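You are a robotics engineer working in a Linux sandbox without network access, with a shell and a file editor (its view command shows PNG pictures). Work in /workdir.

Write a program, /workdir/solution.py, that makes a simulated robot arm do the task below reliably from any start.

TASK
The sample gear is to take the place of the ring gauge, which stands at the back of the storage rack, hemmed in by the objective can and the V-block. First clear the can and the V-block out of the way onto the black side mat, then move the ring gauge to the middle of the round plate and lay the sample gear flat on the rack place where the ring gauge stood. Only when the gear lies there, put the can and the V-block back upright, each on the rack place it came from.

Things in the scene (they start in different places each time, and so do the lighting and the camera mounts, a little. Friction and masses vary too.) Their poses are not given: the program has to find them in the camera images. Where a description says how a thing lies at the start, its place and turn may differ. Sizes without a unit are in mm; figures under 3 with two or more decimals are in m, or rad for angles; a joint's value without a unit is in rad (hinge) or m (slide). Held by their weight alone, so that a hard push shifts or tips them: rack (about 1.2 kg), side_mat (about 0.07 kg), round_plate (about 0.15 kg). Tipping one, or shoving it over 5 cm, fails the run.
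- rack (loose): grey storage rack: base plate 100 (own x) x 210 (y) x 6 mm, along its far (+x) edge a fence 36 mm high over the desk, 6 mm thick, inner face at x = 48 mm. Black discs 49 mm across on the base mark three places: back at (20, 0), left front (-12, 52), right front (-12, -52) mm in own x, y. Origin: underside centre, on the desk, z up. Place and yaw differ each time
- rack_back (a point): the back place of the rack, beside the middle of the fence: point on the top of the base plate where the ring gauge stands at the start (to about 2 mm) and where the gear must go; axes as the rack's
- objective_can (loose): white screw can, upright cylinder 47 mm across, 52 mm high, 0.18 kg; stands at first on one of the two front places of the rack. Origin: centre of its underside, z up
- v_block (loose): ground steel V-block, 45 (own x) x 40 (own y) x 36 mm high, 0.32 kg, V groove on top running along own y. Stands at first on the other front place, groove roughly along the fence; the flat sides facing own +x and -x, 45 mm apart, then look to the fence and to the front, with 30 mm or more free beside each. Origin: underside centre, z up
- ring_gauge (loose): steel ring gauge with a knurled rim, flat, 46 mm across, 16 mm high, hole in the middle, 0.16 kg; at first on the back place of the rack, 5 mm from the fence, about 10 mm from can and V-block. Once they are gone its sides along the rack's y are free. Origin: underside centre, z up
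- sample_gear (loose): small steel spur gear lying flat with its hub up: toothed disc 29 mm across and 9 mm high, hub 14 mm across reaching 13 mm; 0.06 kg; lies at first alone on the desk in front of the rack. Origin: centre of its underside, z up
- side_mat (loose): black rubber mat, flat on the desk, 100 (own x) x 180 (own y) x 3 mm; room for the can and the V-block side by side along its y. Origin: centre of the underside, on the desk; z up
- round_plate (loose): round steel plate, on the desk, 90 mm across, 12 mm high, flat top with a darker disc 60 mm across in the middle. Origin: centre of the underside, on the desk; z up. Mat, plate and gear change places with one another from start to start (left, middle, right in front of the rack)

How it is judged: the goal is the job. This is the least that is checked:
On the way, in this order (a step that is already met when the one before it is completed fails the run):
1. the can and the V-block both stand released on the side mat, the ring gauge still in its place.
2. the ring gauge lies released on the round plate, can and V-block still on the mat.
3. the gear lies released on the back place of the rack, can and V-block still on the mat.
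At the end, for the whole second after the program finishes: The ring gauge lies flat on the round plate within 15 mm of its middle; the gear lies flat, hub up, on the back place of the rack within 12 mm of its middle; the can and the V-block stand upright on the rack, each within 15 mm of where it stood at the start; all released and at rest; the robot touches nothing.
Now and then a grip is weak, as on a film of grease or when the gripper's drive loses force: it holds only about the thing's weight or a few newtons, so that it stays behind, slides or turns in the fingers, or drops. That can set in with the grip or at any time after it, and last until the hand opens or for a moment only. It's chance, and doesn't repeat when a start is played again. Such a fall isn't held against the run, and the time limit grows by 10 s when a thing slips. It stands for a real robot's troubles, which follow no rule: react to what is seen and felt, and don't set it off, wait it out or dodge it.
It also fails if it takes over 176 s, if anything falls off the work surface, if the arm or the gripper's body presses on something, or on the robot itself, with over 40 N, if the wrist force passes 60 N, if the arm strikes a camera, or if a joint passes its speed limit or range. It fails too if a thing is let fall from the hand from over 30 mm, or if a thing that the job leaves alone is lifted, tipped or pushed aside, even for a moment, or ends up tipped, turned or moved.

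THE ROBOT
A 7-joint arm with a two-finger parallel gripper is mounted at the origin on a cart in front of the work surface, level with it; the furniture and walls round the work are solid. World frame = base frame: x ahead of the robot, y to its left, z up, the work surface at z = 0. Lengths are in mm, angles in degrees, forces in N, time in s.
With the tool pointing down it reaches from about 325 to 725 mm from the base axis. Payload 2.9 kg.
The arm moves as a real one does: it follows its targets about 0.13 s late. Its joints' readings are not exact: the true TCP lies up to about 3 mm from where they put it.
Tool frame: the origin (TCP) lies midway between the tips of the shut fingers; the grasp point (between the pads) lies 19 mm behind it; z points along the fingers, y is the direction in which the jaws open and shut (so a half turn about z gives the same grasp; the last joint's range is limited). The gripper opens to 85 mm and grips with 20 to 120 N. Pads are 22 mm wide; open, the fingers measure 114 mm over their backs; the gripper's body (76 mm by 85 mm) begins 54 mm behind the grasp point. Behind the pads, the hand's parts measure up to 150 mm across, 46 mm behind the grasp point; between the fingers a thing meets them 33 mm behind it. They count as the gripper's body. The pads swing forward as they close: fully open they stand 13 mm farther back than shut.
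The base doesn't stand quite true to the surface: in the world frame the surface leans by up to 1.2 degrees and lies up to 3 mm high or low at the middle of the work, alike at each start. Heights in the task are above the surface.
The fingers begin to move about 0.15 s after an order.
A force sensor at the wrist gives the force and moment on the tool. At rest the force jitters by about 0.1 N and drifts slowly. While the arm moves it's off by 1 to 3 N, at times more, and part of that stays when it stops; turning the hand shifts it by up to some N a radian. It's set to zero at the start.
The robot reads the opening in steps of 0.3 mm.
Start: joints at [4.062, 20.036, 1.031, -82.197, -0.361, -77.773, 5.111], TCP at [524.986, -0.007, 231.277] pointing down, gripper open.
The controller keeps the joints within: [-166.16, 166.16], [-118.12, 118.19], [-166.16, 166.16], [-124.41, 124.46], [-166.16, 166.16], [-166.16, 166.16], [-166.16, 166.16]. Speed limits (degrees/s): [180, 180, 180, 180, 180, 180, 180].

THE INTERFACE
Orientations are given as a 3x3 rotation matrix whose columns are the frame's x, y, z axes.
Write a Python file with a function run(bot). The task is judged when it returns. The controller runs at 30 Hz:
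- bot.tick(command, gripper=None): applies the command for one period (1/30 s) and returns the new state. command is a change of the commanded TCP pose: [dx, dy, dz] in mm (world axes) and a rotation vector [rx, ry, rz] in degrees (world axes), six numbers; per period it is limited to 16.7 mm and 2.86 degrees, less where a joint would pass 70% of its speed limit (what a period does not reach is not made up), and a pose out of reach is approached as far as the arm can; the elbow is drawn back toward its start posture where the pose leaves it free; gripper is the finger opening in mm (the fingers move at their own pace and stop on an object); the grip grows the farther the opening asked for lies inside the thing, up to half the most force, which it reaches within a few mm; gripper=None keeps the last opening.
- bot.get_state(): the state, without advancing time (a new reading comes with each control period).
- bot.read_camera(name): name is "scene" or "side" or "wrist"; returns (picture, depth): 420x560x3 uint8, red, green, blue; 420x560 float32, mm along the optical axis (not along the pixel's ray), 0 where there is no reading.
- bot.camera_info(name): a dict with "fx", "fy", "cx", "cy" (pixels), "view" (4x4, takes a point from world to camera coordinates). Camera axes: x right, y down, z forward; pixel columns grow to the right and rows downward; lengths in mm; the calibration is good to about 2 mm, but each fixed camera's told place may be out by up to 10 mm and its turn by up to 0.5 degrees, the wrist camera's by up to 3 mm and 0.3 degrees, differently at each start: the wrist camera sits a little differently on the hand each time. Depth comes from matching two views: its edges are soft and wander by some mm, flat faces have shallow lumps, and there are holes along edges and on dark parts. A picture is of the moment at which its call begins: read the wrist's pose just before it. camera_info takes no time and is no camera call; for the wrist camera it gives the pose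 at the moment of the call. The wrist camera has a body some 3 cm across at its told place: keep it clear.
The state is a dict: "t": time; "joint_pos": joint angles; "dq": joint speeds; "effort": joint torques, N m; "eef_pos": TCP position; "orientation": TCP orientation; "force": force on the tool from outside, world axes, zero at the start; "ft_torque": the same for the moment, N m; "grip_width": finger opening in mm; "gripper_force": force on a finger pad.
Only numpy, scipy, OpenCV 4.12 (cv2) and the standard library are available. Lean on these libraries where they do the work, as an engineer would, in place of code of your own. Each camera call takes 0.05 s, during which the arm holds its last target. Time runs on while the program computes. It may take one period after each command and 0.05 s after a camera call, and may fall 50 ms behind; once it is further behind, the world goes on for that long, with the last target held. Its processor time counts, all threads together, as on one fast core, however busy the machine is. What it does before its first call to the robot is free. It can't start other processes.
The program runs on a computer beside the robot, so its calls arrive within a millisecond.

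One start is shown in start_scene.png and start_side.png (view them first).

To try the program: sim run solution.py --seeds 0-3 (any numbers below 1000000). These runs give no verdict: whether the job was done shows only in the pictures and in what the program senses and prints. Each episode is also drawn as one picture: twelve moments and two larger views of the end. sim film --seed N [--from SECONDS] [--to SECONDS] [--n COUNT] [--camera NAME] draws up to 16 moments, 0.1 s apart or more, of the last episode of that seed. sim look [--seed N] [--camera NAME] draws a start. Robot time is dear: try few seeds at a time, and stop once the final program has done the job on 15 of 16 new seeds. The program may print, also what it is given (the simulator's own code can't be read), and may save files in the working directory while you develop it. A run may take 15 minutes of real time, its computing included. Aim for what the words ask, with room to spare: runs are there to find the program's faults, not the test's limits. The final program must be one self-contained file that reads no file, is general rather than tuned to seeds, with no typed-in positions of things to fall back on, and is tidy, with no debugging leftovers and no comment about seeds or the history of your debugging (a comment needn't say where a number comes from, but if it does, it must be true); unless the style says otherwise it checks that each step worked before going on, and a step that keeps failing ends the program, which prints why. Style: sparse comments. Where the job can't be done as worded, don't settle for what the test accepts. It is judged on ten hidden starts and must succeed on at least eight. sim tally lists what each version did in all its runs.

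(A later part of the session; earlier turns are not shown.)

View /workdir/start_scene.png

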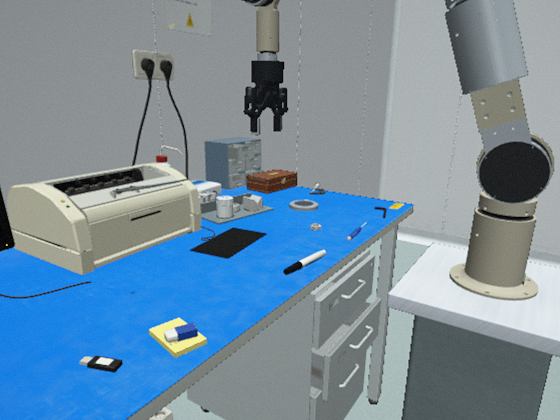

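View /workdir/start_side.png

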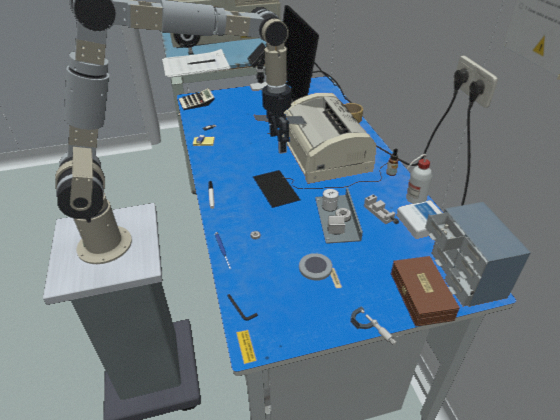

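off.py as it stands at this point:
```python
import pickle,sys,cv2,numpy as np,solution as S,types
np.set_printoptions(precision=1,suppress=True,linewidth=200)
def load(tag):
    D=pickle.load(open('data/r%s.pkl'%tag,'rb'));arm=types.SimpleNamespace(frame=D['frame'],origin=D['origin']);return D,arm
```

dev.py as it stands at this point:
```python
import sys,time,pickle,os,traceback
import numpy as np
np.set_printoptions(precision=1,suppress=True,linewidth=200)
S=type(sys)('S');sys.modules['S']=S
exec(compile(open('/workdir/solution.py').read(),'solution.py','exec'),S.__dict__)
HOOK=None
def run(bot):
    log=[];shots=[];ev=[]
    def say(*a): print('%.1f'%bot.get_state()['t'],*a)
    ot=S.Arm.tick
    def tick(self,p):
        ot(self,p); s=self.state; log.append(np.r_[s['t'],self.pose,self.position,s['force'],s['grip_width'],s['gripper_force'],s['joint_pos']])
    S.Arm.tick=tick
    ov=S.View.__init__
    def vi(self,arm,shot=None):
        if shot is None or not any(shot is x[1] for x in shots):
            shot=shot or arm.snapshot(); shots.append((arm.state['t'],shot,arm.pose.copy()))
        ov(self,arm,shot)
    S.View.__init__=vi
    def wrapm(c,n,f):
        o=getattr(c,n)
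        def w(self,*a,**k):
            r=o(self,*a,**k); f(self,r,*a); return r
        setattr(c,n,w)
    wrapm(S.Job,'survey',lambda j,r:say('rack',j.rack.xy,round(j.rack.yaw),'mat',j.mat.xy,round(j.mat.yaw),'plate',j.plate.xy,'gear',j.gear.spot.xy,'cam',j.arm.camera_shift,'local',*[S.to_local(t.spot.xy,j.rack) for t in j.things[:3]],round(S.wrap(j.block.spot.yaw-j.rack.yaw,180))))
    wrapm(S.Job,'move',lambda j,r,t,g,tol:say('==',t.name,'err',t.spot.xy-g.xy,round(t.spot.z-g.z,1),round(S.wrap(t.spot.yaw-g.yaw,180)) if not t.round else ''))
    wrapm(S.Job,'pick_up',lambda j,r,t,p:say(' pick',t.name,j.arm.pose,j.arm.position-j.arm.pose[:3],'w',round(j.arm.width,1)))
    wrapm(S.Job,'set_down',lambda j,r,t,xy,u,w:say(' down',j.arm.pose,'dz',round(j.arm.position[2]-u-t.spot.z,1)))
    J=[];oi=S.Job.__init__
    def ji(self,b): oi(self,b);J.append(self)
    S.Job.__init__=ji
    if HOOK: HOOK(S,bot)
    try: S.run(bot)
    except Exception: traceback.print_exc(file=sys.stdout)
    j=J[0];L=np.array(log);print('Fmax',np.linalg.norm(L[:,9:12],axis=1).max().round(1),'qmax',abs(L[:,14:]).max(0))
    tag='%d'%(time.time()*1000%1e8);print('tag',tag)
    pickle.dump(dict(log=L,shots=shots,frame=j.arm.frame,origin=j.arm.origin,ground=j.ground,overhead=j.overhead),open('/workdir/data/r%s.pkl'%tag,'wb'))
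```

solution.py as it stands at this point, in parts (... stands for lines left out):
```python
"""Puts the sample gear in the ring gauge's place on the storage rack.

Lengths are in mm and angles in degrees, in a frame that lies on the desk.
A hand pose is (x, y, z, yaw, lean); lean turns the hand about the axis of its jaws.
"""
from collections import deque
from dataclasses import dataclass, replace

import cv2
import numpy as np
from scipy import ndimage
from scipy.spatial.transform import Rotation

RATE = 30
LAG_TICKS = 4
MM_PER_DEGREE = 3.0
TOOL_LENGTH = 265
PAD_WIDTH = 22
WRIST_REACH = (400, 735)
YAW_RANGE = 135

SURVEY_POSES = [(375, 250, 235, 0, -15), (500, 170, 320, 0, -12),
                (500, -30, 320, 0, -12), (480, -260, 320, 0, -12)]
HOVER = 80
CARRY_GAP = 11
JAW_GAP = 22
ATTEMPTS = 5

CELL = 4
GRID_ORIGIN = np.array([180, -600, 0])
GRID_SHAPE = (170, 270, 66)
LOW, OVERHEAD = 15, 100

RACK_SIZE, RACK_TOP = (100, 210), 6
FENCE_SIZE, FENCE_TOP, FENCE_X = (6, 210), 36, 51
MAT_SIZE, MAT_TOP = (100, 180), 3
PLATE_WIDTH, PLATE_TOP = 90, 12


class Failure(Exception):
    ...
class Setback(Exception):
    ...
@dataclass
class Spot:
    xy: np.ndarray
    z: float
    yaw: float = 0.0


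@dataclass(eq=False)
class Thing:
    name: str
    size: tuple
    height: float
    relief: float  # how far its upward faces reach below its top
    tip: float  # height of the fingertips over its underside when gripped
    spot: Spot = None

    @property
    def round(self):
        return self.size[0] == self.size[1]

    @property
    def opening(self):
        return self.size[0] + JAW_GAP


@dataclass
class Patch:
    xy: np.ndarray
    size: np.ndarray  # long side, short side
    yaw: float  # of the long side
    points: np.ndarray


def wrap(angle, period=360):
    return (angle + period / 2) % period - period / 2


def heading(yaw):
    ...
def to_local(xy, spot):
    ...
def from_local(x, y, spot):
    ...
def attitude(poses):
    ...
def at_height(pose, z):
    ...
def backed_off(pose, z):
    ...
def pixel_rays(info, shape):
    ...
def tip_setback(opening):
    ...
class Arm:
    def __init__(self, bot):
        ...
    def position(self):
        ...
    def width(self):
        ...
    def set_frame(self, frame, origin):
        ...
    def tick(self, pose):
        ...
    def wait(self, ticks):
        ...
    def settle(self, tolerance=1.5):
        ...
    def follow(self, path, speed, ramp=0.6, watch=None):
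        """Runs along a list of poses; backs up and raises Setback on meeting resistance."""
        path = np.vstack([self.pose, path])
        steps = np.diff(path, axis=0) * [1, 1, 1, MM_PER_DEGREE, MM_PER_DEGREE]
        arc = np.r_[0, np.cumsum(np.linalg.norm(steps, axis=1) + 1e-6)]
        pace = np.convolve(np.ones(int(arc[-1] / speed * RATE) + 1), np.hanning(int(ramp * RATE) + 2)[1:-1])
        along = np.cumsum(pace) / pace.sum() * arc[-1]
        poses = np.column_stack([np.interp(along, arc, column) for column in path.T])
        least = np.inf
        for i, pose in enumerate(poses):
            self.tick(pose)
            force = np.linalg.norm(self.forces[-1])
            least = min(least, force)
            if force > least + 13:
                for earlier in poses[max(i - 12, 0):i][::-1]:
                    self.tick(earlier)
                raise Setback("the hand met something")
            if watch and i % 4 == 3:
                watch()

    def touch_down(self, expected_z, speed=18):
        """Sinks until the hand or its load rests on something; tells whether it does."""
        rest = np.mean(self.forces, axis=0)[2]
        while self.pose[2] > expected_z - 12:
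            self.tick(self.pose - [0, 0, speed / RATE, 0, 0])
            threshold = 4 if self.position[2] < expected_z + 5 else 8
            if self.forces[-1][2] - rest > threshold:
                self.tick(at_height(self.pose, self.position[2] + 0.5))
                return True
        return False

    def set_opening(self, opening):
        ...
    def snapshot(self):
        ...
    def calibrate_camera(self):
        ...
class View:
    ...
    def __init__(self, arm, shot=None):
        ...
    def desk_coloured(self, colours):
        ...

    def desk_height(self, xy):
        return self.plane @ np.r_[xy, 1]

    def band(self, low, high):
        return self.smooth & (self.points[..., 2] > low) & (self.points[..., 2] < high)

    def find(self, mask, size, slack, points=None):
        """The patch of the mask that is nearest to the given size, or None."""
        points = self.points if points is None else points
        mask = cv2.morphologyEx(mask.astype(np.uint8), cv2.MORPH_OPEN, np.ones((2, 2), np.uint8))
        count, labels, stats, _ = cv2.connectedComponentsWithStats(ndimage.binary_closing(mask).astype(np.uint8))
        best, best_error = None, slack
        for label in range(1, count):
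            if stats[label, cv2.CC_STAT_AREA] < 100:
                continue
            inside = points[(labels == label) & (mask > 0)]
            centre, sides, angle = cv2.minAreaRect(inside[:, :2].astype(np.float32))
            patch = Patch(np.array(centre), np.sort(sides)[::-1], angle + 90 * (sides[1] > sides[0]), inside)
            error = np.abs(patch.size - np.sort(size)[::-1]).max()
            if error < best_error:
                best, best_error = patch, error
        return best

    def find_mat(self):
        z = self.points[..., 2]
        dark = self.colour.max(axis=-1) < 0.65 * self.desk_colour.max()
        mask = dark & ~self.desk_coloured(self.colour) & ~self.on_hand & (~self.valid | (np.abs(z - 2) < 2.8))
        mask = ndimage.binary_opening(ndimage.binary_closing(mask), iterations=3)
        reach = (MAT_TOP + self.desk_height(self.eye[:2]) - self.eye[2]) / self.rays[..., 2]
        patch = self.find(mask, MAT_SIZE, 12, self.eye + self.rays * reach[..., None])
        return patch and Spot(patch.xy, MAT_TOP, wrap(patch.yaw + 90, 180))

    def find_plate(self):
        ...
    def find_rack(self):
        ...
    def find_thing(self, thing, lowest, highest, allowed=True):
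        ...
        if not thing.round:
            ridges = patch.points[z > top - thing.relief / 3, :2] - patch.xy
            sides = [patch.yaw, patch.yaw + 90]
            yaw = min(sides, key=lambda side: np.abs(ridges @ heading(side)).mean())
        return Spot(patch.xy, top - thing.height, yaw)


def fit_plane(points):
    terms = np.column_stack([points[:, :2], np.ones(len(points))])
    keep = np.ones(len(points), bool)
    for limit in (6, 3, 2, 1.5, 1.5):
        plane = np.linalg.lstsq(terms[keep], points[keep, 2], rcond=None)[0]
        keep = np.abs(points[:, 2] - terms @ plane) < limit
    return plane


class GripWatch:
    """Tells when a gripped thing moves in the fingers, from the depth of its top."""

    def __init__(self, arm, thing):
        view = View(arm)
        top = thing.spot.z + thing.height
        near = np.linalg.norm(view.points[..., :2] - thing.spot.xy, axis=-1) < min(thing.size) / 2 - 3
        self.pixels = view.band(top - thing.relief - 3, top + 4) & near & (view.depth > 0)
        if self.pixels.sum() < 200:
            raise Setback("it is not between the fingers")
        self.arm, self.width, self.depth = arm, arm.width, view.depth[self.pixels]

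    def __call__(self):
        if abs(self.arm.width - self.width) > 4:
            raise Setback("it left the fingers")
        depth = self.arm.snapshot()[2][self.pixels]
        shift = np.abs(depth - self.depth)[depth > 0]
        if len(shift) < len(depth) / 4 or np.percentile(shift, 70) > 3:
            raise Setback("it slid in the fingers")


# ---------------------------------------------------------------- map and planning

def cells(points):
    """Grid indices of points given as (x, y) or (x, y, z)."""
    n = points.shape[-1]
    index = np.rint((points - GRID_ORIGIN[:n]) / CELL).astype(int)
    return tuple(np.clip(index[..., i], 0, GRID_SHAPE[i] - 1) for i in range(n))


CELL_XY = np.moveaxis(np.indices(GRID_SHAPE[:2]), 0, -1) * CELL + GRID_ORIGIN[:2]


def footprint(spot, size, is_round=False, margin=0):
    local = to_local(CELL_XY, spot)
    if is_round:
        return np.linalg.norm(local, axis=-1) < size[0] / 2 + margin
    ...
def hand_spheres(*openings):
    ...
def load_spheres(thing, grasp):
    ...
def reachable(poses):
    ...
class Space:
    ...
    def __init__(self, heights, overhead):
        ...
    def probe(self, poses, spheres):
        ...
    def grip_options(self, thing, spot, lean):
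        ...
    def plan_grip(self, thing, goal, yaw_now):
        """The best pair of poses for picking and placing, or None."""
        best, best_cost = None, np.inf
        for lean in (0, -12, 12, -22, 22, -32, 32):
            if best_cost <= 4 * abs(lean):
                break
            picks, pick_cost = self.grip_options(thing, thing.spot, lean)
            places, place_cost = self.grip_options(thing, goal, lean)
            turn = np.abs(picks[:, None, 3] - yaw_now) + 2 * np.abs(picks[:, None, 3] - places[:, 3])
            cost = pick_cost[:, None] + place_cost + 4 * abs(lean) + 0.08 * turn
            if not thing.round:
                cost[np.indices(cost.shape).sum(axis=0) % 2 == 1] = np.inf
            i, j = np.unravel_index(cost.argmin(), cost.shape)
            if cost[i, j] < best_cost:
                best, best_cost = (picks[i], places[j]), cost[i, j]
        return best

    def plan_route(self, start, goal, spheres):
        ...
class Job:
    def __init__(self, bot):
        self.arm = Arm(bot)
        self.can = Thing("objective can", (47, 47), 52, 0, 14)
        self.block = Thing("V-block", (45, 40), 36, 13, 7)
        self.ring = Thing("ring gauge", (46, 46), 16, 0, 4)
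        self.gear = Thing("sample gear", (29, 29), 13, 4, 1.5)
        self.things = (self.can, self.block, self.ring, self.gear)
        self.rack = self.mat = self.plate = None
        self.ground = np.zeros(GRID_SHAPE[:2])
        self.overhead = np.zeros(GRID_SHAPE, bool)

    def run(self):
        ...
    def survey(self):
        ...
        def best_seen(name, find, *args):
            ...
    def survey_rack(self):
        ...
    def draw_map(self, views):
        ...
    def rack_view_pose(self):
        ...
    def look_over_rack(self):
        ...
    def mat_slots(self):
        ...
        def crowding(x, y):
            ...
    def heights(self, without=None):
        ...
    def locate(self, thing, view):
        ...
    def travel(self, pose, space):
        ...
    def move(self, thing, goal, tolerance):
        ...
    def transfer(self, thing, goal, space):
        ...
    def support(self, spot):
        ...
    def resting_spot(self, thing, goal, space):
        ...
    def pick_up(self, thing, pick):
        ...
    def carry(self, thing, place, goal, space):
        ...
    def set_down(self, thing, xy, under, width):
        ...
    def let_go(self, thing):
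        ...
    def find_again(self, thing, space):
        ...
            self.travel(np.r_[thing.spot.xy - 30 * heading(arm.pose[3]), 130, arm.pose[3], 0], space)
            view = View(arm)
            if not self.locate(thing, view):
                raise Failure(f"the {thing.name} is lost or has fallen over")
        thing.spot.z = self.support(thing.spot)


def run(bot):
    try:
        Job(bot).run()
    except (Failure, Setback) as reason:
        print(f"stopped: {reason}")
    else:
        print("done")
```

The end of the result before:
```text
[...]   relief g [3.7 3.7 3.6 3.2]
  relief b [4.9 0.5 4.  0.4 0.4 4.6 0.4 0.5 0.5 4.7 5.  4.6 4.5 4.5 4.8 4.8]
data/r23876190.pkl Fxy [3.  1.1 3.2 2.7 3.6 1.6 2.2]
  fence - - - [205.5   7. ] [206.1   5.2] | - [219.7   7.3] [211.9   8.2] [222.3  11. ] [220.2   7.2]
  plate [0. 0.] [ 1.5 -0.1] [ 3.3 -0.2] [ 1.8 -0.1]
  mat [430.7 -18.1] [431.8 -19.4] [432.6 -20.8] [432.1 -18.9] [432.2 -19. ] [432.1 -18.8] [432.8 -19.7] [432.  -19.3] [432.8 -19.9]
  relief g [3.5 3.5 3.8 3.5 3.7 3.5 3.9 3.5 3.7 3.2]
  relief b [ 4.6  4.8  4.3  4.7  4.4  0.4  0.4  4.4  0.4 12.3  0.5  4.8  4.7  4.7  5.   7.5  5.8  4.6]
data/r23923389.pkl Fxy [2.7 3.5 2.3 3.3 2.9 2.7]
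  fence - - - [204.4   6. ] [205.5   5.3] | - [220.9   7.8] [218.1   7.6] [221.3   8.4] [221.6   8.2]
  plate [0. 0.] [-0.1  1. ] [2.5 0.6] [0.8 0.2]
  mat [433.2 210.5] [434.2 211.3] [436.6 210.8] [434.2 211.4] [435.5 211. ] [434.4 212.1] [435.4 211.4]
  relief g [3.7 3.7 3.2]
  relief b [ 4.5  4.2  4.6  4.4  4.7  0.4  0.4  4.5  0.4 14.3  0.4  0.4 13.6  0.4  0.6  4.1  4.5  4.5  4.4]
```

```bash
cd /workdir; cp solution.py v1.py; python3 - <<'E'
s=open('solution.py').read()
def rep(a,b):
    global s
    assert s.count(a)==1,(a,s.count(a)); s=s.replace(a,b)
def between(a,b,new):
    global s
    i=s.index(a);j=s.index(b,i); s=s[:i]+new+s[j:]
rep("RACK_SIZE, RACK_TOP = (100, 210), 6","RACK_SIZE, RACK_TOP, RACK_BACK = (100, 210), 6, (20, 0)")
rep("ATTEMPTS = 5","ATTEMPTS = 5\nLEANS = (0, -12, 12, -22, 22, -32, 32, -40, 40)")
rep("in (0, -12, 12, -22, 22, -32, 32):","in LEANS:")
rep('''@dataclass(eq=False)
class Thing:''','''@dataclass(eq=False)
class Stand:
    """Something that things are put on, with the finder and the hand pose that show it."""
    find: Callable
    spot: Spot
    view_pose: np.ndarray
    radius: float


@dataclass
class Place:
    """A place that moves with its stand."""
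    stand: Stand
    xy: tuple = (0, 0)
    yaw: float = 0.0

    @property
    def spot(self):
        base = self.stand.spot
        return Spot(from_local(*self.xy, base), base.z, base.yaw + self.yaw)


@dataclass(eq=False)
class Thing:''')
rep("from collections import deque\n","from collections import deque\nfrom collections.abc import Callable\n")
rep("    size: np.ndarray  # long side, short side\n","")
between("        least = np.inf\n","    def touch_down",'''        least = np.inf
        for i, pose in enumerate(poses):
            self.tick(pose)
            force = np.linalg.norm(self.forces[-1])
            least = min(least, force)
            blocked = force > least + 13
            trouble = "the hand met something" if blocked else watch and watch(i % 3 == 2)
            if trouble:
                back = 3 * LAG_TICKS if blocked else LAG_TICKS
                for earlier in poses[max(i - back, 0):i][::-1]:
                    self.tick(earlier)
                raise Setback(trouble)

''')
rep("backs up and raises Setback on meeting resistance.","backs up and raises Setback if the force or the watch objects.")
between("    def find(self, mask","    def find_mat",'''    def patches(self, mask, size, slack, points=None):
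        """The wholly visible patches of the mask that have the given size, best first."""
        points = self.points if points is None else points
        mask = cv2.morphologyEx(mask.astype(np.uint8), cv2.MORPH_OPEN, np.ones((2, 2), np.uint8)) > 0
        count, labels, stats, _ = cv2.connectedComponentsWithStats(ndimage.binary_closing(mask).astype(np.uint8))
        found = []
        for label in range(1, count):
            left, top, width, height, area = stats[label]
            if area < 100 or min(left, top, mask.shape[1] - left - width, mask.shape[0] - top - height) < 3:
                continue
            inside = points[(labels == label) & mask]
            centre, sides, angle = cv2.minAreaRect(inside[:, :2].astype(np.float32))
            error = np.abs(np.sort(sides) - np.sort(size)).max()
            if error < slack:
                found.append((error, Patch(np.array(centre), angle + 90 * (sides[1] > sides[0]), inside)))
        return [patch for _, patch in sorted(found, key=lambda pair: pair[0])]

''')
between("        patch = self.find(mask, MAT_SIZE","def fit_plane",'''        for patch in self.patches(mask, MAT_SIZE, 12, self.eye + self.rays * reach[..., None]):
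            return Spot(patch.xy, MAT_TOP, wrap(patch.yaw + 90, 180))
        return None

    def find_plate(self):
        for patch in self.patches(self.band(PLATE_TOP - 3.5, PLATE_TOP + 4), (PLATE_WIDTH, PLATE_WIDTH), 8):
            return Spot(patch.xy, PLATE_TOP)
        return None

    def find_rack(self):
        for fence in self.patches(self.band(FENCE_TOP - 10, FENCE_TOP + 5), FENCE_SIZE, 12):
            yaw = wrap(fence.yaw + 90, 180)
            return Spot(fence.xy - FENCE_X * heading(yaw), RACK_TOP, yaw)
        return None

    def find_thing(self, thing, lowest, highest, allowed=True):
        """Where the thing stands right side up, its underside between the two heights, or None."""
        mask = self.band(lowest + thing.height - thing.relief - 3.5, highest + thing.height + 4) & allowed
        for patch in self.patches(mask, thing.size, 8):
            z = patch.points[:, 2]
            top = np.percentile(z, 90 if thing.relief else 50)
            if top - np.median(z) < thing.relief / 5 - 0.01:
                continue
            if thing.round:
                return Spot(patch.xy, top - thing.height)
            ridges = patch.points[z > top - thing.relief / 3, :2] - patch.xy
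            groove = min(patch.yaw, patch.yaw + 90, key=lambda side: np.abs(ridges @ heading(side)).mean())
            return Spot(patch.xy, top - thing.height, groove)
        return None


''')
between("        self.arm, self.width, self.depth =","# ---------------------------------------------------------------- map",'''        self.arm, self.width, self.depth = arm, arm.width, view.depth[self.pixels]
        self.free_force = None

    def __call__(self, look):
        """What is wrong with the grip, or None."""
        arm = self.arm
        if abs(arm.width - self.width) > 5:
            return "it left the fingers"
        if arm.state["gripper_force"] < 25:
            return "the grip is weak"
        if self.free_force is not None and np.linalg.norm((arm.forces[-1] - self.free_force)[:2]) > 6:
            return "it drags"
        if look:
            depth = arm.snapshot()[2][self.pixels]
            shift = np.abs(depth - self.depth)[depth > 0]
            if len(shift) < len(depth) / 4 or np.percentile(shift, 70) > 3:
                return "it slid in the fingers"
        return None

    def confirm(self):
        """Checks the grip with the arm at rest and the thing in the air."""
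        if trouble := self(True):
            raise Setback(trouble)
        self.free_force = np.mean(self.arm.forces, axis=0)


''')
rep('"""Tells when a gripped thing moves in the fingers, from the depth of its top."""','"""Watches a grip by the fingers\' opening and force, the wrist force and the depth of the thing\'s top."""')
rep(" & near & (view.depth > 0)"," & near & (view.depth > 0)")
between("        self.ground = np.zeros(GRID_SHAPE[:2])","def run(bot)",'''        self.clutter = np.zeros(GRID_SHAPE[:2])
        self.overhead = np.zeros(GRID_SHAPE, bool)

    def run(self):
        self.survey()
        rack = self.rack.spot
        ends = {self.ring: Place(self.plate), self.gear: Place(self.rack, RACK_BACK)}
        slots = self.mat_slots()
        for thing, _ in reversed(slots):
            ends[thing] = Place(self.rack, to_local(thing.spot.xy, rack), thing.spot.yaw - rack.yaw)

        for thing, slot in slots:
            self.move(thing, slot, 9)
        for thing, end in ends.items():
            self.move(thing, end, 6)

        seen = self.recheck(self.rack)
        for thing in (self.gear, self.can, self.block):
            if thing not in seen:
                raise Failure(f"the {thing.name} does not stand on the rack")
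        for thing, end in ends.items():
            self.move(thing, end, 9)

    def survey(self):
        arm = self.arm
        arm.calibrate_camera()
        shots = []
        for pose in SURVEY_POSES:
            arm.follow([pose], 220)
            arm.settle()
            shots.append(arm.snapshot())
        plane = fit_plane(np.vstack([View(arm, shot).desk_points for shot in shots]))
        normal = np.r_[-plane[:2], 1]
        arm.set_frame(Rotation.align_vectors([normal], [[0, 0, 1]])[0], np.array([0, 0, plane[2]]))
        views = [View(arm, shot) for shot in shots]

        def best_seen(name, find, *args):
            seen = [(spot, np.array(pose, float)) for view, pose in zip(views, SURVEY_POSES)
                    if (spot := find(view, *args))]
            if not seen:
                raise Failure(f"the {name} is nowhere to be seen")
            return min(seen, key=lambda pair: abs(pair[0].xy[1] - pair[1][1]))

        self.mat = Stand(View.find_mat, *best_seen("side mat", View.find_mat), np.hypot(*MAT_SIZE) / 2)
        self.plate = Stand(View.find_plate, *best_seen("round plate", View.find_plate), PLATE_WIDTH / 2)
        self.gear.spot = replace(best_seen(self.gear.name, View.find_thing, self.gear, 0, 0)[0], z=0)
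        front = [best_seen(thing.name, View.find_thing, thing, RACK_TOP, RACK_TOP)[0].xy
                 for thing in (self.can, self.block)]
        self.survey_rack(np.mean(front, axis=0))
        self.map_clutter(views)

    def survey_rack(self, front):
        things = (self.can, self.block, self.ring)
        for stand_off in (55, 75, 40):
            pose = np.array([front[0] - stand_off, front[1], 150, 0, -8])
            self.arm.follow([pose], 220)
            self.arm.settle()
            view = View(self.arm)
            rack = view.find_rack()
            if rack is None:
                continue
            on_rack = footprint(rack, RACK_SIZE)[cells(view.points[..., :2])]
            spots = [view.find_thing(thing, RACK_TOP, RACK_TOP, on_rack) for thing in things]
            if all(spots):
                for thing, spot in zip(things, spots):
                    thing.spot = replace(spot, z=RACK_TOP)
                self.rack = Stand(View.find_rack, rack, pose, np.hypot(*RACK_SIZE) / 2)
                return
        raise Failure("the rack with can, V-block and ring gauge can't be made out")

    def map_clutter(self, views):
        """Maps what is no part of the job: heights on the desk, and voxels for what is high above it."""
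        for view in views:
            points = view.points[view.smooth & ~view.on_hand]
            tall = points[:, 2] > OVERHEAD
            np.maximum.at(self.clutter, cells(points[~tall, :2]), points[~tall, 2])
            for below in range(0, 16, CELL):
                self.overhead[cells(points[tall] - [0, 0, below])] = True
        self.clutter = ndimage.median_filter(self.clutter, 3)
        self.clutter[(self.clutter < 2.5)
                     | footprint(self.gear.spot, self.gear.size, True, 8)
                     | footprint(self.plate.spot, (PLATE_WIDTH,), True, 8)
                     | footprint(self.mat.spot, MAT_SIZE, margin=6)
                     | footprint(self.rack.spot, RACK_SIZE, margin=16)] = 0

    def ground(self):
        ground, rack = self.clutter.copy(), self.rack.spot
        ground[footprint(self.mat.spot, MAT_SIZE)] = MAT_TOP
        ground[footprint(self.plate.spot, (PLATE_WIDTH,), True)] = PLATE_TOP
        ground[footprint(rack, RACK_SIZE)] = RACK_TOP
        ground[footprint(replace(rack, xy=from_local(FENCE_X, 0, rack)), FENCE_SIZE)] = FENCE_TOP
        return ground

    def heights(self, without=None):
        heights = self.ground()
        for thing in self.things:
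            if thing is not without:
                heights[footprint(thing.spot, thing.size, thing.round)] = thing.spot.z + thing.height
        return heights

    def mat_slots(self):
        """A slot each for can and block, clear of what overhangs the mat; the farther one first."""
        free = ndimage.distance_transform_edt(~self.overhead.any(axis=2), CELL)

        def cost(pair):
            crowding = sum(max(75 - free[cells(slot.spot.xy)], 0) for slot in pair)
            return crowding + 0.2 * np.abs(np.array([slot.xy for slot in pair]) - [(0, -45), (0, 45)]).sum()

        along = (8, 25, 45, 56)
        slots = min(([Place(self.mat, (x, -right)), Place(self.mat, (x, left))]
                     for x in (0, -14, 14) for right in along for left in along if left + right > 60), key=cost)
        pairs = zip(sorted((self.can, self.block), key=lambda thing: thing.spot.xy[1]), slots)
        return sorted(pairs, key=lambda pair: -np.linalg.norm(pair[1].spot.xy - self.rack.spot.xy))

    def locate(self, thing, view):
        """Updates the thing's spot from a view; tells whether it was found."""
        unexplained = np.abs(view.points[..., 2] - self.heights(thing)[cells(view.points[..., :2])]) > 4
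        near = np.linalg.norm(view.points[..., :2] - thing.spot.xy, axis=-1) < 130
        spot = view.find_thing(thing, 0, PLATE_TOP, unexplained & near)
        if spot is None:
            return False
        level = self.ground()[cells(spot.xy)]
        thing.spot = replace(spot, z=level) if abs(level - spot.z) < 2.5 else spot
        return True

    def recheck(self, stand):
        """Measures a stand afresh, and the things on and around it; returns those it saw."""
        self.travel(stand.view_pose, Space(self.heights(), self.overhead))
        view = View(self.arm)
        stand.spot = stand.find(view) or stand.spot
        return [thing for thing in self.things
                if np.linalg.norm(thing.spot.xy - stand.spot.xy) < stand.radius + 60 and self.locate(thing, view)]

    def travel(self, pose, space):
        route = space.plan_route(self.arm.pose, pose, hand_spheres(self.arm.opening))
        if route is None:
            raise Failure("there is no free way for the hand")
        self.arm.follow(route[0], 220)
        self.arm.settle()

    def move(self, thing, place, tolerance):
        """Brings the thing to a place, going by where it is seen after every attempt."""
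        aim_off = np.zeros(2)
        for attempt in range(ATTEMPTS + 1):
            goal = place.spot
            if np.linalg.norm(thing.spot.xy - goal.xy) < tolerance + attempt / 2 and abs(thing.spot.z - goal.z) < 3:
                return
            if attempt == ATTEMPTS:
                raise Failure(f"the {thing.name} did not reach its place in {ATTEMPTS} attempts")
            try:
                self.transfer(thing, replace(goal, xy=goal.xy - aim_off))
                miss = thing.spot.xy - goal.xy
                if np.linalg.norm(miss) < 12:
                    aim_off += miss / 2
            except Setback as setback:
                print(f"{thing.name}: {setback}")
                self.recover(thing)

    def transfer(self, thing, goal):
        arm = self.arm
        space = Space(self.heights(thing), self.overhead)
        grip = space.plan_grip(thing, goal, arm.pose[3]) or self.plan_regrip(thing, goal, space)
        pick, put, goal = grip
        arm.opening = thing.opening
        self.travel(backed_off(pick, HOVER), space)

        view, expected = View(arm), thing.spot
        self.locate(thing, view)
        pick[:2] += thing.spot.xy - expected.xy
        pick[2] += thing.spot.z - expected.z + view.desk_height(thing.spot.xy)
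        pick[3] += wrap(thing.spot.yaw - expected.yaw, 90)
        self.pick_up(thing, pick)
        self.carry(thing, put, goal, space)
        self.let_go(thing)

        view = View(arm)
        if thing is self.ring:
            self.plate.spot = view.find_plate() or self.plate.spot
        if not self.locate(thing, view):
            raise Setback("it is not seen where it was put")

    def recover(self, thing):
        """Lets go, finds the thing again and measures any stand that it may have shoved."""
        arm = self.arm
        self.let_go(thing)
        found = self.locate(thing, View(arm))
        for stand in (self.plate, self.mat, self.rack):
            if np.linalg.norm(thing.spot.xy - stand.spot.xy) < stand.radius + 45:
                found |= thing in self.recheck(stand)
        for pose in sorted(SURVEY_POSES, key=lambda pose: abs(pose[1] - thing.spot.xy[1]))[:2]:
            if not found:
                self.travel(np.array(pose, float), Space(self.heights(), self.overhead))
                found = self.locate(thing, View(arm))
        if not found:
            raise Failure(f"the {thing.name} is lost or has fallen over")

    def plan_regrip(self, thing, goal, space):
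        """The first leg of a move by way of the open desk, for when no one grip suits both ends."""
        free = ndimage.distance_transform_edt((space.heights == 0) & ~self.overhead.any(axis=2), CELL)
        options = CELL_XY[::5, ::5][free[::5, ::5] > 50].astype(float)
        options = options[(np.abs(np.linalg.norm(options, axis=1) - 520) < 70) & (options[:, 0] > WRIST_REACH[0])]
        detour = np.linalg.norm(options - goal.xy, axis=1) + np.linalg.norm(options - thing.spot.xy, axis=1)
        for xy in options[np.argsort(detour)[:30:2]]:
            rest = Spot(xy, 0, goal.yaw)
            grip = space.plan_grip(thing, rest, self.arm.pose[3])
            if grip and space.plan_grip(replace(thing, spot=rest), goal, 0):
                return grip
        raise Failure(f"no grip on the {thing.name} leaves room for the hand")

    def pick_up(self, thing, pick):
        arm = self.arm
        pick = pick - [0, 0, tip_setback(min(thing.size)), 0, 0]
        arm.follow([backed_off(pick, arm.pose[2]), backed_off(pick, pick[2] + 6)], 90, 0.5)
        if thing is self.gear:
            # Its disc is too thin to be gripped by sight alone: feel for the desk.
            rise = tip_setback(thing.opening) - tip_setback(thing.size[0]) + thing.tip
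            arm.wait(LAG_TICKS + 2)
            if not arm.touch_down(pick[2] - rise):
                raise Setback("the fingers did not find the desk")
            pick = at_height(arm.pose, arm.pose[2] + rise - 0.5)
            # Come from above again, so that friction in the joints doesn't spoil the height.
            arm.follow([backed_off(pick, pick[2] + 10)], 50, 0.3)
            arm.wait(2 * LAG_TICKS)
        arm.follow([pick], 30, 0.2)
        arm.settle(1.2)
        arm.set_opening(min(thing.size) - 14)
        if not min(thing.size) - 10 < arm.width < max(thing.size) + 3:
            raise Setback(f"the fingers closed to {arm.width:.0f} mm")

    def carry(self, thing, put, goal, space):
        """Carries the thing slowly and just above the desk, and sets it down early if the grip fails."""
        arm = self.arm
        over = arm.position[2] - thing.spot.z
        spheres = np.vstack([hand_spheres(thing.opening, min(thing.size)), load_spheres(thing, arm.pose)])
        watch = GripWatch(arm, thing)
        level = max(thing.spot.z, goal.z) + CARRY_GAP
        while True:
            route = space.plan_route(at_height(arm.pose, level + over), at_height(put, level + over), spheres)
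            if route and route[1] + CARRY_GAP < level + 1:
                break
            level = route[1] + CARRY_GAP if route else level + 18
            if level > HOVER:
                raise Setback("there is no free way to carry it")

        offset = to_local(thing.spot.xy, Spot(arm.pose[:2], 0, arm.pose[3]))
        try:
            arm.follow(route[0][:1], 50, 0.3)
            arm.settle(2.5)
            watch.confirm()
            arm.follow(route[0], 160, watch=watch)
            arm.settle()
            watch.confirm()
        finally:
            arm.wait(2 * LAG_TICKS)
            xy = from_local(*offset, Spot(arm.pose[:2], 0, arm.pose[3]))
            thing.spot = Spot(xy, self.ground()[cells(xy)], goal.yaw)
            held = abs(arm.width - watch.width) < 5
            resting = held and arm.touch_down(thing.spot.z + over, 22)
        if not resting:
            raise Setback("it was not felt to land")

    def let_go(self, thing):
        arm = self.arm
        arm.set_opening(thing.opening)
        if arm.pose[2] < HOVER - 10:
            arm.follow([backed_off(arm.pose, HOVER)], 110)
            arm.settle(3)


''')
rep("best, best_cost = (picks[i], places[j]), cost[i, j]","best, best_cost = (picks[i], places[j], goal), cost[i, j]")
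rep('"""The best pair of poses for picking and placing, or None."""','"""The best poses for picking and for putting down, and the goal they serve, or None."""')
open('solution.py','w').write(s)
d=open('dev.py').read()
d=d.replace("j.rack.xy,round(j.rack.yaw)","j.rack.spot.xy,round(j.rack.spot.yaw)").replace("j.mat.xy,round(j.mat.yaw)","j.mat.spot.xy,round(j.mat.spot.yaw)").replace("j.plate.xy","j.plate.spot.xy").replace("xy,j.rack)","xy,j.rack.spot)").replace("-j.rack.yaw","-j.rack.spot.yaw")
d=d.replace("-g.xy","-g.spot.xy").replace("-g.z","-g.spot.z").replace("-g.yaw","-g.spot.yaw").replace("j.ground","j.clutter")
d='\n'.join(l for l in d.split('\n') if 'set_down' not in l)
d=d.replace("    J=[]","    wrapm(S.Job,'recheck',lambda j,r,s:say(' recheck',s.find.__name__,s.spot.xy,round(s.spot.yaw,1),len(r)))\n    wrapm(S.Arm,'touch_down',lambda a,r,z,*k:say(' down',r,a.pose,'dz',round(a.position[2]-z,1)))\n    J=[]")
open('dev.py','w').write(d)
E
cat > mc.py <<'E'
from off import *
import types,collections,multiprocessing as mp
D,_=load(23427235)
class Bot:
    def get_state(s): return dict(eef_pos=np.zeros(3),orientation=np.eye(3),force=np.zeros(3))
def one(seed):
    r=np.random.default_rng(seed);j=S.Job(Bot());j.overhead=D['overhead']
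    c=D['ground'].copy();X=S.CELL_XY;c[(X[...,0]>360)&(X[...,0]<700)&(X[...,1]>-450)&(X[...,1]<400)&(c<70)]=0;c[(X[...,0]>400)&(X[...,0]<560)&(X[...,1]<-400)]=0;j.clutter=c
    U=r.uniform
    while 1:
        sl=[np.array([U(395,560),U(180,330)]),np.array([U(400,550),U(-110,100)]),np.array([U(395,575),U(-435,-195)])];p=r.permutation(3)
        rack=S.Spot(np.array([U(505,685),U(-285,-25)]),6,U(-12,12));mat=S.Spot(sl[p[0]],3,U(-12,12));pl=S.Spot(sl[p[1]],12);g=S.Spot(sl[p[2]],0)
        n=S.footprint(rack,S.RACK_SIZE,margin=6)*1+S.footprint(mat,S.MAT_SIZE,margin=6)+S.footprint(pl,(90,),True,6)+S.footprint(g,(29,),True,15)
        if n.max()<2 and np.linalg.norm(rack.xy)<700: break
    vp=np.r_[rack.xy-[67,0],150,0,-8]
    j.rack,j.mat,j.plate=[S.Stand(None,x,vp,0) for x in(rack,mat,pl)];j.gear.spot=g;sg=r.choice([-1,1])
    j.can.spot=S.Spot(S.from_local(-12+U(-2,2),sg*52+U(-2,2),rack),6);j.block.spot=S.Spot(S.from_local(-12+U(-2,2),-sg*52+U(-2,2),rack),6,rack.yaw+U(-8,8));j.ring.spot=S.Spot(S.from_local(20+U(-2,2),U(-2,2),rack),6)
    slots=j.mat_slots();seq=[(t,s.spot) for t,s in slots]+[(j.ring,pl),(j.gear,S.Place(j.rack,(20,0)).spot)]+[(t,t.spot) for t,_ in slots[::-1]]
    j.arm.pose=vp;notes=[];T=0
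    L=lambda P:np.linalg.norm(np.diff(P,axis=0)*[1,1,1,3,3],axis=1).sum()
    try:
      for t,goal in seq:
        while t.spot is not goal:
            sp=S.Space(j.heights(t),j.overhead);grip=sp.plan_grip(t,goal,j.arm.pose[3])
            if not grip: grip=j.plan_regrip(t,goal,sp);notes.append('regrip '+t.name)
            pick,put,gl=grip
            if abs(pick[4])>30: notes.append('lean%d %s'%(pick[4],t.name))
            rt=sp.plan_route(j.arm.pose,S.backed_off(pick,80),S.hand_spheres(t.opening))
            if rt is None: raise S.Failure('travel '+t.name)
            T+=L(rt[0])/220
            over=pick[2]-t.spot.z-2;sph=np.vstack([S.hand_spheres(t.opening,min(t.size)),S.load_spheres(t,pick)]);level=max(t.spot.z,gl.z)+11
            while 1:
                rt=sp.plan_route(S.at_height(pick,level+over),S.at_height(put,level+over),sph)
                if rt and rt[1]+11<level+1: break
                level=rt[1]+11 if rt else level+18
                if level>80: raise S.Failure('carry '+t.name)
            if level>28: notes.append('level%d %s'%(level,t.name))
            T+=L(rt[0])/107+9.5
            t.spot=gl;j.arm.pose=S.backed_off(put,80)
      if S.Space(j.heights(),j.overhead).plan_route(j.arm.pose,vp,S.hand_spheres(69)) is None: raise S.Failure('final')
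    except S.Failure as e: notes.append('FAIL '+str(e))
    return seed,notes,(rack.xy,mat.xy,pl.xy,g.xy),T+15
if __name__=='__main__':
    R=mp.Pool(4).map(one,range(int(sys.argv[1])))
    for s,n,l,T in R:
        if n: print(s,n,*l,round(T))
    print(sum(any('FAIL' in x for x in n) for _,n,_,_ in R),np.percentile([x[3] for x in R],[50,95,100]))
E
OMP_NUM_THREADS=1 python3 mc.py 200
```

```text
5 ['lean32 sample gear'] [ 513.1 -272.3] [477.3 -50. ] [ 404.7 -343. ] [527.8 301.2] 104
7 ['lean-40 sample gear'] [652.8 -77.8] [516.4 -62.7] [ 449.  -225.3] [498.1 314.6] 92
15 ['lean-40 ring gauge', 'level41 ring gauge'] [ 567.2 -166.2] [ 497.9 -399.9] [509.3 302.4] [ 451.7 -100.6] 97
26 ['lean-40 sample gear', 'level53 sample gear'] [ 556.2 -257.1] [531.9  39.7] [ 429.4 -286.1] [498.3 281.4] 101
30 ['lean-40 ring gauge'] [596.2 -55.4] [458.7  -9.4] [501.3 315.3] [ 533.1 -288.3] 91
41 ['lean40 ring gauge'] [ 566.  -123.3] [ 547.8 -351.1] [552.4 295.2] [418.9  63.7] 96
45 ['level59 ring gauge'] [ 612.1 -178.8] [514.5  60.5] [489.6 259.3] [ 486.8 -248. ] 97
47 ['lean-40 ring gauge'] [ 659.4 -151.6] [ 569. -358.] [517.4 293.1] [469.8 -88.2] 96
50 ['lean32 sample gear'] [ 577.4 -215.8] [482.2  94.4] [ 437.6 -279.7] [524.9 305.1] 108
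59 ['lean40 sample gear'] [677.  -81.4] [498.4 -60.3] [ 406.2 -280.9] [542.3 297.6] 94
60 ['lean-32 ring gauge', 'level41 ring gauge'] [ 525.  -208.7] [490.5  10.2] [488.7 296.9] [ 489.3 -384.7] 99
61 ['regrip ring gauge', 'lean32 ring gauge'] [680.6 -99. ] [ 537.5 -203.3] [548.  317.3] [434.4 -11.1] 110
63 ['level35 V-block'] [ 556.8 -177.4] [487.4 328.8] [429.5  -3.9] [ 431.1 -393.6] 115
64 ['lean40 V-block', 'lean40 V-block'] [ 617.6 -245.9] [550.7 258.5] [ 549.5 -414.7] [409.9 -43.1] 114
69 ['level53 sample gear'] [ 525.8 -143.6] [472.2  67.7] [ 488.8 -381.1] [479.9 262.5] 98
72 ['level53 sample gear'] [ 646.7 -241. ] [467.9  -3.2] [ 496.4 -249.7] [452.5 282.5] 104
74 ['lean-40 ring gauge'] [639.7 -33.1] [ 496.7 -309.1] [542.6 258.1] [501.5  30.5] 98
78 ['level59 ring gauge'] [ 563.3 -134. ] [477.7  65.8] [464.1 317.3] [ 462.  -298.3] 97
79 ['FAIL carry sample gear'] [ 658.1 -147.1] [486.2 -64.5] [ 513.5 -434.4] [524.1 320.2] 58
87 ['lean-32 ring gauge'] [595.4 -95. ] [ 472.  -389.7] [489.2 297.5] [425.9  -9. ] 100
89 ['level53 V-block'] [560.1 -92. ] [551.3 313.9] [437.7  83.1] [ 422.1 -255.3] 109
96 ['lean-40 ring gauge'] [678.  -48.6] [482.2  -7.1] [515.3 290.1] [ 490.7 -270.6] 94
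98 ['lean40 sample gear', 'level35 sample gear'] [ 513.2 -209.5] [410.8 -48.9] [ 410.6 -351. ] [550.7 307.7] 96
99 ['level53 sample gear'] [614.8 -43.1] [476.8  94.2] [ 505.7 -298.6] [478.5 264.8] 94
104 ['FAIL travel objective can'] [ 579.3 -117.3] [533.4 283.8] [ 462.5 -254.1] [432.4 -83.7] 31
105 ['lean-32 ring gauge'] [ 602.3 -125.8] [ 466.4 -385.6] [500.3 328.7] [414.5  -3.6] 101
108 ['lean-40 ring gauge'] [ 665.9 -170.3] [ 438.2 -416.8] [536.2 274.8] [417.7 -36.4] 102
109 ['lean-40 ring gauge'] [ 648.2 -201.4] [ 445.3 -219.5] [503.2 294.5] [532.9 -95.2] 93
110 ['lean32 objective can', 'lean32 objective can'] [ 631.5 -259.5] [548.5 256.9] [ 438.2 -224.7] [506.9  -4.5] 108
112 ['lean-40 sample gear', 'level35 sample gear'] [681.9 -86.1] [ 486.7 -389.8] [519.1  96.7] [530.6 325. ] 104
118 ['lean32 ring gauge', 'FAIL carry ring gauge'] [ 672.1 -171.2] [ 490.5 -426.2] [548.6 320.6] [441.6 -64.8] 46
121 ['level35 objective can'] [ 615.1 -278. ] [505.9 321.5] [462.9  62.9] [ 502.6 -262.6] 125
124 ['FAIL travel objective can'] [662.3 -82.9] [535.3 309.1] [ 520.9 -236.1] [545.1 -74.1] 90
125 ['lean-32 ring gauge'] [614.9 -94.2] [458.5 -72.3] [535.5 254. ] [ 413.1 -247.7] 91
133 ['lean32 objective can', 'lean32 objective can'] [ 662.1 -135.7] [555.9 256.8] [ 502.7 -377.9] [454.1  11. ] 104
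134 ['lean32 objective can', 'lean32 objective can'] [ 623.7 -232.4] [554.8 255.6] [481.6  53.8] [ 449.5 -243.8] 108
135 ['FAIL travel objective can'] [ 653.8 -129. ] [496.5 285.1] [506.3  98. ] [ 510.2 -360.4] 31
137 ['lean40 sample gear'] [608.1 -81.5] [ 479.4 -273. ] [476.5 -72.2] [527.2 298.2] 95
147 ['FAIL travel objective can'] [ 630.1 -180.9] [558.3 297.3] [ 534.6 -367.1] [495.    5.5] 32
148 ['lean-32 sample gear'] [ 615.3 -117.4] [ 464.5 -208.4] [510.8  30.8] [500.2 262.5] 91
153 ['lean32 objective can', 'lean32 objective can'] [609.6 -45.7] [549.3 261.6] [ 463.8 -207. ] [416.6  69.9] 105
169 ['level59 ring gauge'] [ 629.3 -258.5] [469.1  38.7] [473.6 294.3] [ 431. -386.] 105
170 ['lean32 V-block', 'lean32 V-block'] [ 515.  -113.6] [524.9 323.8] [528.9  92.6] [ 428.5 -201.4] 110
171 ['lean32 objective can', 'lean32 objective can'] [678.6 -53. ] [526.3 261.6] [446.  -67.1] [ 556.4 -267.2] 107
174 ['regrip ring gauge', 'lean40 ring gauge'] [ 657.3 -107.2] [ 415.3 -305.5] [546.9 304.9] [538.4 -23.5] 114
177 ['level35 V-block'] [ 506.8 -112.2] [506.5 272.9] [415.2  51.4] [ 417.  -422.3] 106
180 ['lean-32 sample gear'] [ 659.7 -232.6] [483.  -66.4] [ 427.  -308.4] [490.  280.2] 99
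191 ['lean40 sample gear'] [ 643.1 -251.6] [ 501.4 -270. ] [415.1 -26.2] [555.5 299. ] 94
192 ['level41 ring gauge'] [ 614.8 -273.3] [516.   95.9] [531.5 263. ] [ 495.7 -390.8] 106
6 [ 98.7 111.  124.5]
```

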